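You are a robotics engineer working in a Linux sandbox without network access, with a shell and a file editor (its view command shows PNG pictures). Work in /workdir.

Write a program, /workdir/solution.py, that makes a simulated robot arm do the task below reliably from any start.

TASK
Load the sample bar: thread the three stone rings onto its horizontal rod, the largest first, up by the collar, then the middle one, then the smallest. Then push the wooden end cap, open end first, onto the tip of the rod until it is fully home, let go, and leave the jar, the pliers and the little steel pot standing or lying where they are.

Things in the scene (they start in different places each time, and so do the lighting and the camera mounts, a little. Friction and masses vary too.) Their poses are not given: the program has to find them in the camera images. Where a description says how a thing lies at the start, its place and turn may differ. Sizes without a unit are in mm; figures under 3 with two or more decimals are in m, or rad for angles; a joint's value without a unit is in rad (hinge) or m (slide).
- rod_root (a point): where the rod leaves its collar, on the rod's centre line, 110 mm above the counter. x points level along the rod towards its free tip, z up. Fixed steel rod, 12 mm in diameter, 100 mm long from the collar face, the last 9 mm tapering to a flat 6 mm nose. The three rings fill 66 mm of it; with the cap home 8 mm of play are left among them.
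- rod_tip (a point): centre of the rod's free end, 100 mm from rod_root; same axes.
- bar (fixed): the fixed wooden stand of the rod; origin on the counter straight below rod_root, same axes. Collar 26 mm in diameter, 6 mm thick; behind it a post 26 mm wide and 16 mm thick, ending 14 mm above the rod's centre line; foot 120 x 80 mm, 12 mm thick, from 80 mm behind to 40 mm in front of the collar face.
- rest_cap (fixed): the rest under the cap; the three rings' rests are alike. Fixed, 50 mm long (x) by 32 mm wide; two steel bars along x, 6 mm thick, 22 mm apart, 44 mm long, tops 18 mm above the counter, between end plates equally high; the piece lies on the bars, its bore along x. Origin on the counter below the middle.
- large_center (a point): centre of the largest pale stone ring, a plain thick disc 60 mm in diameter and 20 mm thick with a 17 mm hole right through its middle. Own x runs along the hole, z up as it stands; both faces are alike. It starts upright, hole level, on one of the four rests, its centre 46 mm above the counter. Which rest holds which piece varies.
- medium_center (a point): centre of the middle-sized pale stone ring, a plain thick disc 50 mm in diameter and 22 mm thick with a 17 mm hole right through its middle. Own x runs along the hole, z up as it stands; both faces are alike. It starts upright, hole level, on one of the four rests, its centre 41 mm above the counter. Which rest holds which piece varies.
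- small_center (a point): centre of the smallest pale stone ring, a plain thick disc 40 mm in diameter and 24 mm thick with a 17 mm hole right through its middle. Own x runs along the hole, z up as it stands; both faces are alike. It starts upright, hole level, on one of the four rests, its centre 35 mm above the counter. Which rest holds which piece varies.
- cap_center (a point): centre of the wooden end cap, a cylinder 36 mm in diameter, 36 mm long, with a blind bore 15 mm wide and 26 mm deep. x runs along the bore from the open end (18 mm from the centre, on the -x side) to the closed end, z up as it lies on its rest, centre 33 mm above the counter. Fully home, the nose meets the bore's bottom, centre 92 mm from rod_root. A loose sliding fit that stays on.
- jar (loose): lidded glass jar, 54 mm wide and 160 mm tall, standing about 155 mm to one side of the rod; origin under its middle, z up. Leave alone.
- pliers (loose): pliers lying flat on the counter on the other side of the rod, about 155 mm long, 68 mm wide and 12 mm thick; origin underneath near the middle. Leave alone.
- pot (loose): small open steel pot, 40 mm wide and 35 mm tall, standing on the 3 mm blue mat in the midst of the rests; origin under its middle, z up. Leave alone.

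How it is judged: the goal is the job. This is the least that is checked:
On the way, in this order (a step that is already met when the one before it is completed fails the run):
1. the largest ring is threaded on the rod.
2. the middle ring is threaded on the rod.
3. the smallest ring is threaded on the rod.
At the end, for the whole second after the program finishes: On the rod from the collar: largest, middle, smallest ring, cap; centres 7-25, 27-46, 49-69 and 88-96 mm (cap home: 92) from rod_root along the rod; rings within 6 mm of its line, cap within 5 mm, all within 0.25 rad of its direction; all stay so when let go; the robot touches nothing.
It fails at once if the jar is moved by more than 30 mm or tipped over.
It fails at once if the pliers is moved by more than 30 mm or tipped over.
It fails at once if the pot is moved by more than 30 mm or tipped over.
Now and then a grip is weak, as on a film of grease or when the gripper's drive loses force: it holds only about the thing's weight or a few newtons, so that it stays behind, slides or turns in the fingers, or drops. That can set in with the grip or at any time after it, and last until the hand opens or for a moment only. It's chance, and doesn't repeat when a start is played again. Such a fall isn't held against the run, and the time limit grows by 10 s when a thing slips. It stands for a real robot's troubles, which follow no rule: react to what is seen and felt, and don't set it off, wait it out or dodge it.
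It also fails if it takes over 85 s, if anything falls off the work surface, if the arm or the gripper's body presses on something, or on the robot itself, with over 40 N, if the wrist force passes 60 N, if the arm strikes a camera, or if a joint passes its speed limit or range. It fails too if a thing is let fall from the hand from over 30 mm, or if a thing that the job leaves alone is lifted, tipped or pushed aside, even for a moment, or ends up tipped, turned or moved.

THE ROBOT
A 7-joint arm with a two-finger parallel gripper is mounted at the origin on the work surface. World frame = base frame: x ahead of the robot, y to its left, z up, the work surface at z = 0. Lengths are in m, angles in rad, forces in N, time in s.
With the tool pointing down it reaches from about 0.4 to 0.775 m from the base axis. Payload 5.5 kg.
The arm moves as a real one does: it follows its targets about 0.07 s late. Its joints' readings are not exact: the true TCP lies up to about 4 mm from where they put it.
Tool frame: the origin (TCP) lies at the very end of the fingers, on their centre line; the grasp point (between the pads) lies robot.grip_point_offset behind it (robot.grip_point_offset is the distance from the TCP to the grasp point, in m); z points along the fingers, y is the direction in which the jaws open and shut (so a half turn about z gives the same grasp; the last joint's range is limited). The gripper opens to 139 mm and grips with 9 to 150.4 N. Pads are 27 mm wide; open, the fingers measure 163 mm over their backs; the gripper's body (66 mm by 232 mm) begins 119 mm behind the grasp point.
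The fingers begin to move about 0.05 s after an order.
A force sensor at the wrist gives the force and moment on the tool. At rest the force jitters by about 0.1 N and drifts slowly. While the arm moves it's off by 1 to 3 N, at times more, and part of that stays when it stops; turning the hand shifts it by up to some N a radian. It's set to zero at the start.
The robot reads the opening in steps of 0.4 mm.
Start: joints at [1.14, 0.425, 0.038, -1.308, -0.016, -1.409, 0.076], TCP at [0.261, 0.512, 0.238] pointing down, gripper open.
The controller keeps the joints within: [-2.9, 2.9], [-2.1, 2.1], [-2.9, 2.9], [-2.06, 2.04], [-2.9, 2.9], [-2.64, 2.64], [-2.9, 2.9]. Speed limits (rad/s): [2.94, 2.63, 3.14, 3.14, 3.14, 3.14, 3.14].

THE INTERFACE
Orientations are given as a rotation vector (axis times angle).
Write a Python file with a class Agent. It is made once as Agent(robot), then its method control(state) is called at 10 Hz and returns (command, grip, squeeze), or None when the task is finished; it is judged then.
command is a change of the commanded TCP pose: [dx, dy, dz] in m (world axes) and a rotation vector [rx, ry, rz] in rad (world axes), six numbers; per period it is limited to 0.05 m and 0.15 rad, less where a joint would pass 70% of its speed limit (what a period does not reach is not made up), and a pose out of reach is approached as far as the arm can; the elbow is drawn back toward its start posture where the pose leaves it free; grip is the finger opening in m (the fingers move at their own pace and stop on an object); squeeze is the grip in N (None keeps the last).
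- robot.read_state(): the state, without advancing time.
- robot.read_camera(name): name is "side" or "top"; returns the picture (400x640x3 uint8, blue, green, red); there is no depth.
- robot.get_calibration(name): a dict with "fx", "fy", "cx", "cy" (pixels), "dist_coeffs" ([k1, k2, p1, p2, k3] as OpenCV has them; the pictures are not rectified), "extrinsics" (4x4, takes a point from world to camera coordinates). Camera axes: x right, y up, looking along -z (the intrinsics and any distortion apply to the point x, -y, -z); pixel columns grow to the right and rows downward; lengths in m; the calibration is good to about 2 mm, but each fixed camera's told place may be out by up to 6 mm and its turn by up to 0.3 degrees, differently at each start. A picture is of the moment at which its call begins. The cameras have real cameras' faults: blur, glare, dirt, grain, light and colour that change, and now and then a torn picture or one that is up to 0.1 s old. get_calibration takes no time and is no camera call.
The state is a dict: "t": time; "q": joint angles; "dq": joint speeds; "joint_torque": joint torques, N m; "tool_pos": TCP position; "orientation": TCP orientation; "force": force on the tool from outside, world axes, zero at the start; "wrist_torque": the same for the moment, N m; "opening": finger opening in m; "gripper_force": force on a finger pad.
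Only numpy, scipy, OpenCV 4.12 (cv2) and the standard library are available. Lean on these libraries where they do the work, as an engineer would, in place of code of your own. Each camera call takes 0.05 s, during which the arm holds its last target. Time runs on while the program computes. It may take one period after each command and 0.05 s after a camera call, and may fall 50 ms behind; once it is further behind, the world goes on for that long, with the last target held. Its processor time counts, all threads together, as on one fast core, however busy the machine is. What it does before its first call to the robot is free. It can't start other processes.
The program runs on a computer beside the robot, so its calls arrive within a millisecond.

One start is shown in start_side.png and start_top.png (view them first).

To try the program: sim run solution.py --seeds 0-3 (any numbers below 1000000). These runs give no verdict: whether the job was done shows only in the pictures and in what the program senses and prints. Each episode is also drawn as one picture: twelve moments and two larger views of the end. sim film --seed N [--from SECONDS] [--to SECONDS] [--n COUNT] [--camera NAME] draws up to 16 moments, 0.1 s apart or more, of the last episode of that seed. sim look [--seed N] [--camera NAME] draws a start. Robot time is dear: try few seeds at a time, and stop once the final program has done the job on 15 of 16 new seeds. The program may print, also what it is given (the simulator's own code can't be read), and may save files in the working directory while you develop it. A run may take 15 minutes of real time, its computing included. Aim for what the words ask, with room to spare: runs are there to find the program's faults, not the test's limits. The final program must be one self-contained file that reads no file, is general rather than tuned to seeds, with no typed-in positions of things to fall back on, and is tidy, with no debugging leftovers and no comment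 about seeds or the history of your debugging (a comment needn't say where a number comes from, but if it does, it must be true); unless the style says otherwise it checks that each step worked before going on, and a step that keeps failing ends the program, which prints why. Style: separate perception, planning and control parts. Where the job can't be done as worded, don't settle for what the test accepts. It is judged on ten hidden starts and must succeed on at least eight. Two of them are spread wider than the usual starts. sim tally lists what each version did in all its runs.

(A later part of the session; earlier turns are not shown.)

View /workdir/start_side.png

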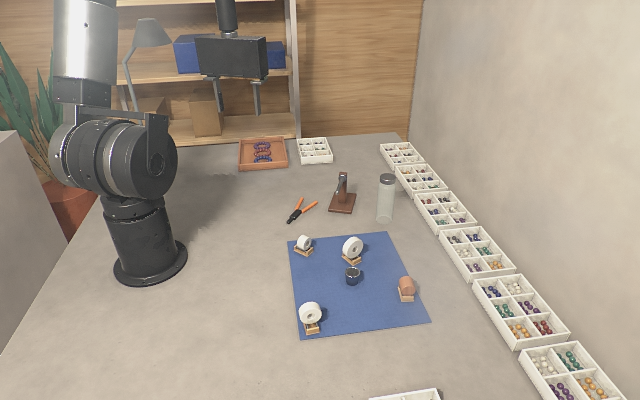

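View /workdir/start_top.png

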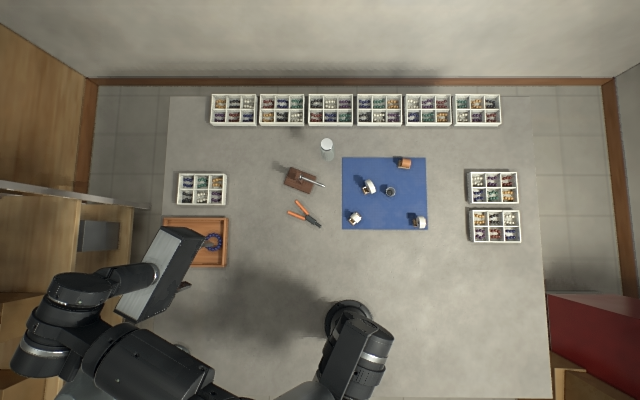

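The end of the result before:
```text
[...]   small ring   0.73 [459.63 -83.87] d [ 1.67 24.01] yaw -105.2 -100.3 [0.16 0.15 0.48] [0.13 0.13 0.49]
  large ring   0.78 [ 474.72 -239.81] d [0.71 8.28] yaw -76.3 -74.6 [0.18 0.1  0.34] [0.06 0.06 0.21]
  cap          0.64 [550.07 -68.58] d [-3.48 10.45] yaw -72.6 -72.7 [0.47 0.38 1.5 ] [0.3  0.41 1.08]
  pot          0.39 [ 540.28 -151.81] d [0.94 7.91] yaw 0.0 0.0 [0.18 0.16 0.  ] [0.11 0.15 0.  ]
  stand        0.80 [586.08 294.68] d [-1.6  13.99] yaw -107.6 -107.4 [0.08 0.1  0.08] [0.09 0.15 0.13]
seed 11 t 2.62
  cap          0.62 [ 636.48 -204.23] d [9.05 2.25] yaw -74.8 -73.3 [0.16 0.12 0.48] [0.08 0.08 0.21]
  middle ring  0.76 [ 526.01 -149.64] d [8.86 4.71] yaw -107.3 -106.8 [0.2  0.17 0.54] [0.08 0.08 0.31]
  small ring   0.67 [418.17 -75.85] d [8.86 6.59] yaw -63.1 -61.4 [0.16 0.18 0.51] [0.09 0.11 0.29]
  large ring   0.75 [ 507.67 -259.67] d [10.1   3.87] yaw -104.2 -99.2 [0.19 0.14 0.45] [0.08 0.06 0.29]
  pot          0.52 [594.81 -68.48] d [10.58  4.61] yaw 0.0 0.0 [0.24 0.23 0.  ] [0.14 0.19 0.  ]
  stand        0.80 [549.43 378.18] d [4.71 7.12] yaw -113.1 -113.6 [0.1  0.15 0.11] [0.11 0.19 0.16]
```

View /workdir/o_side.png

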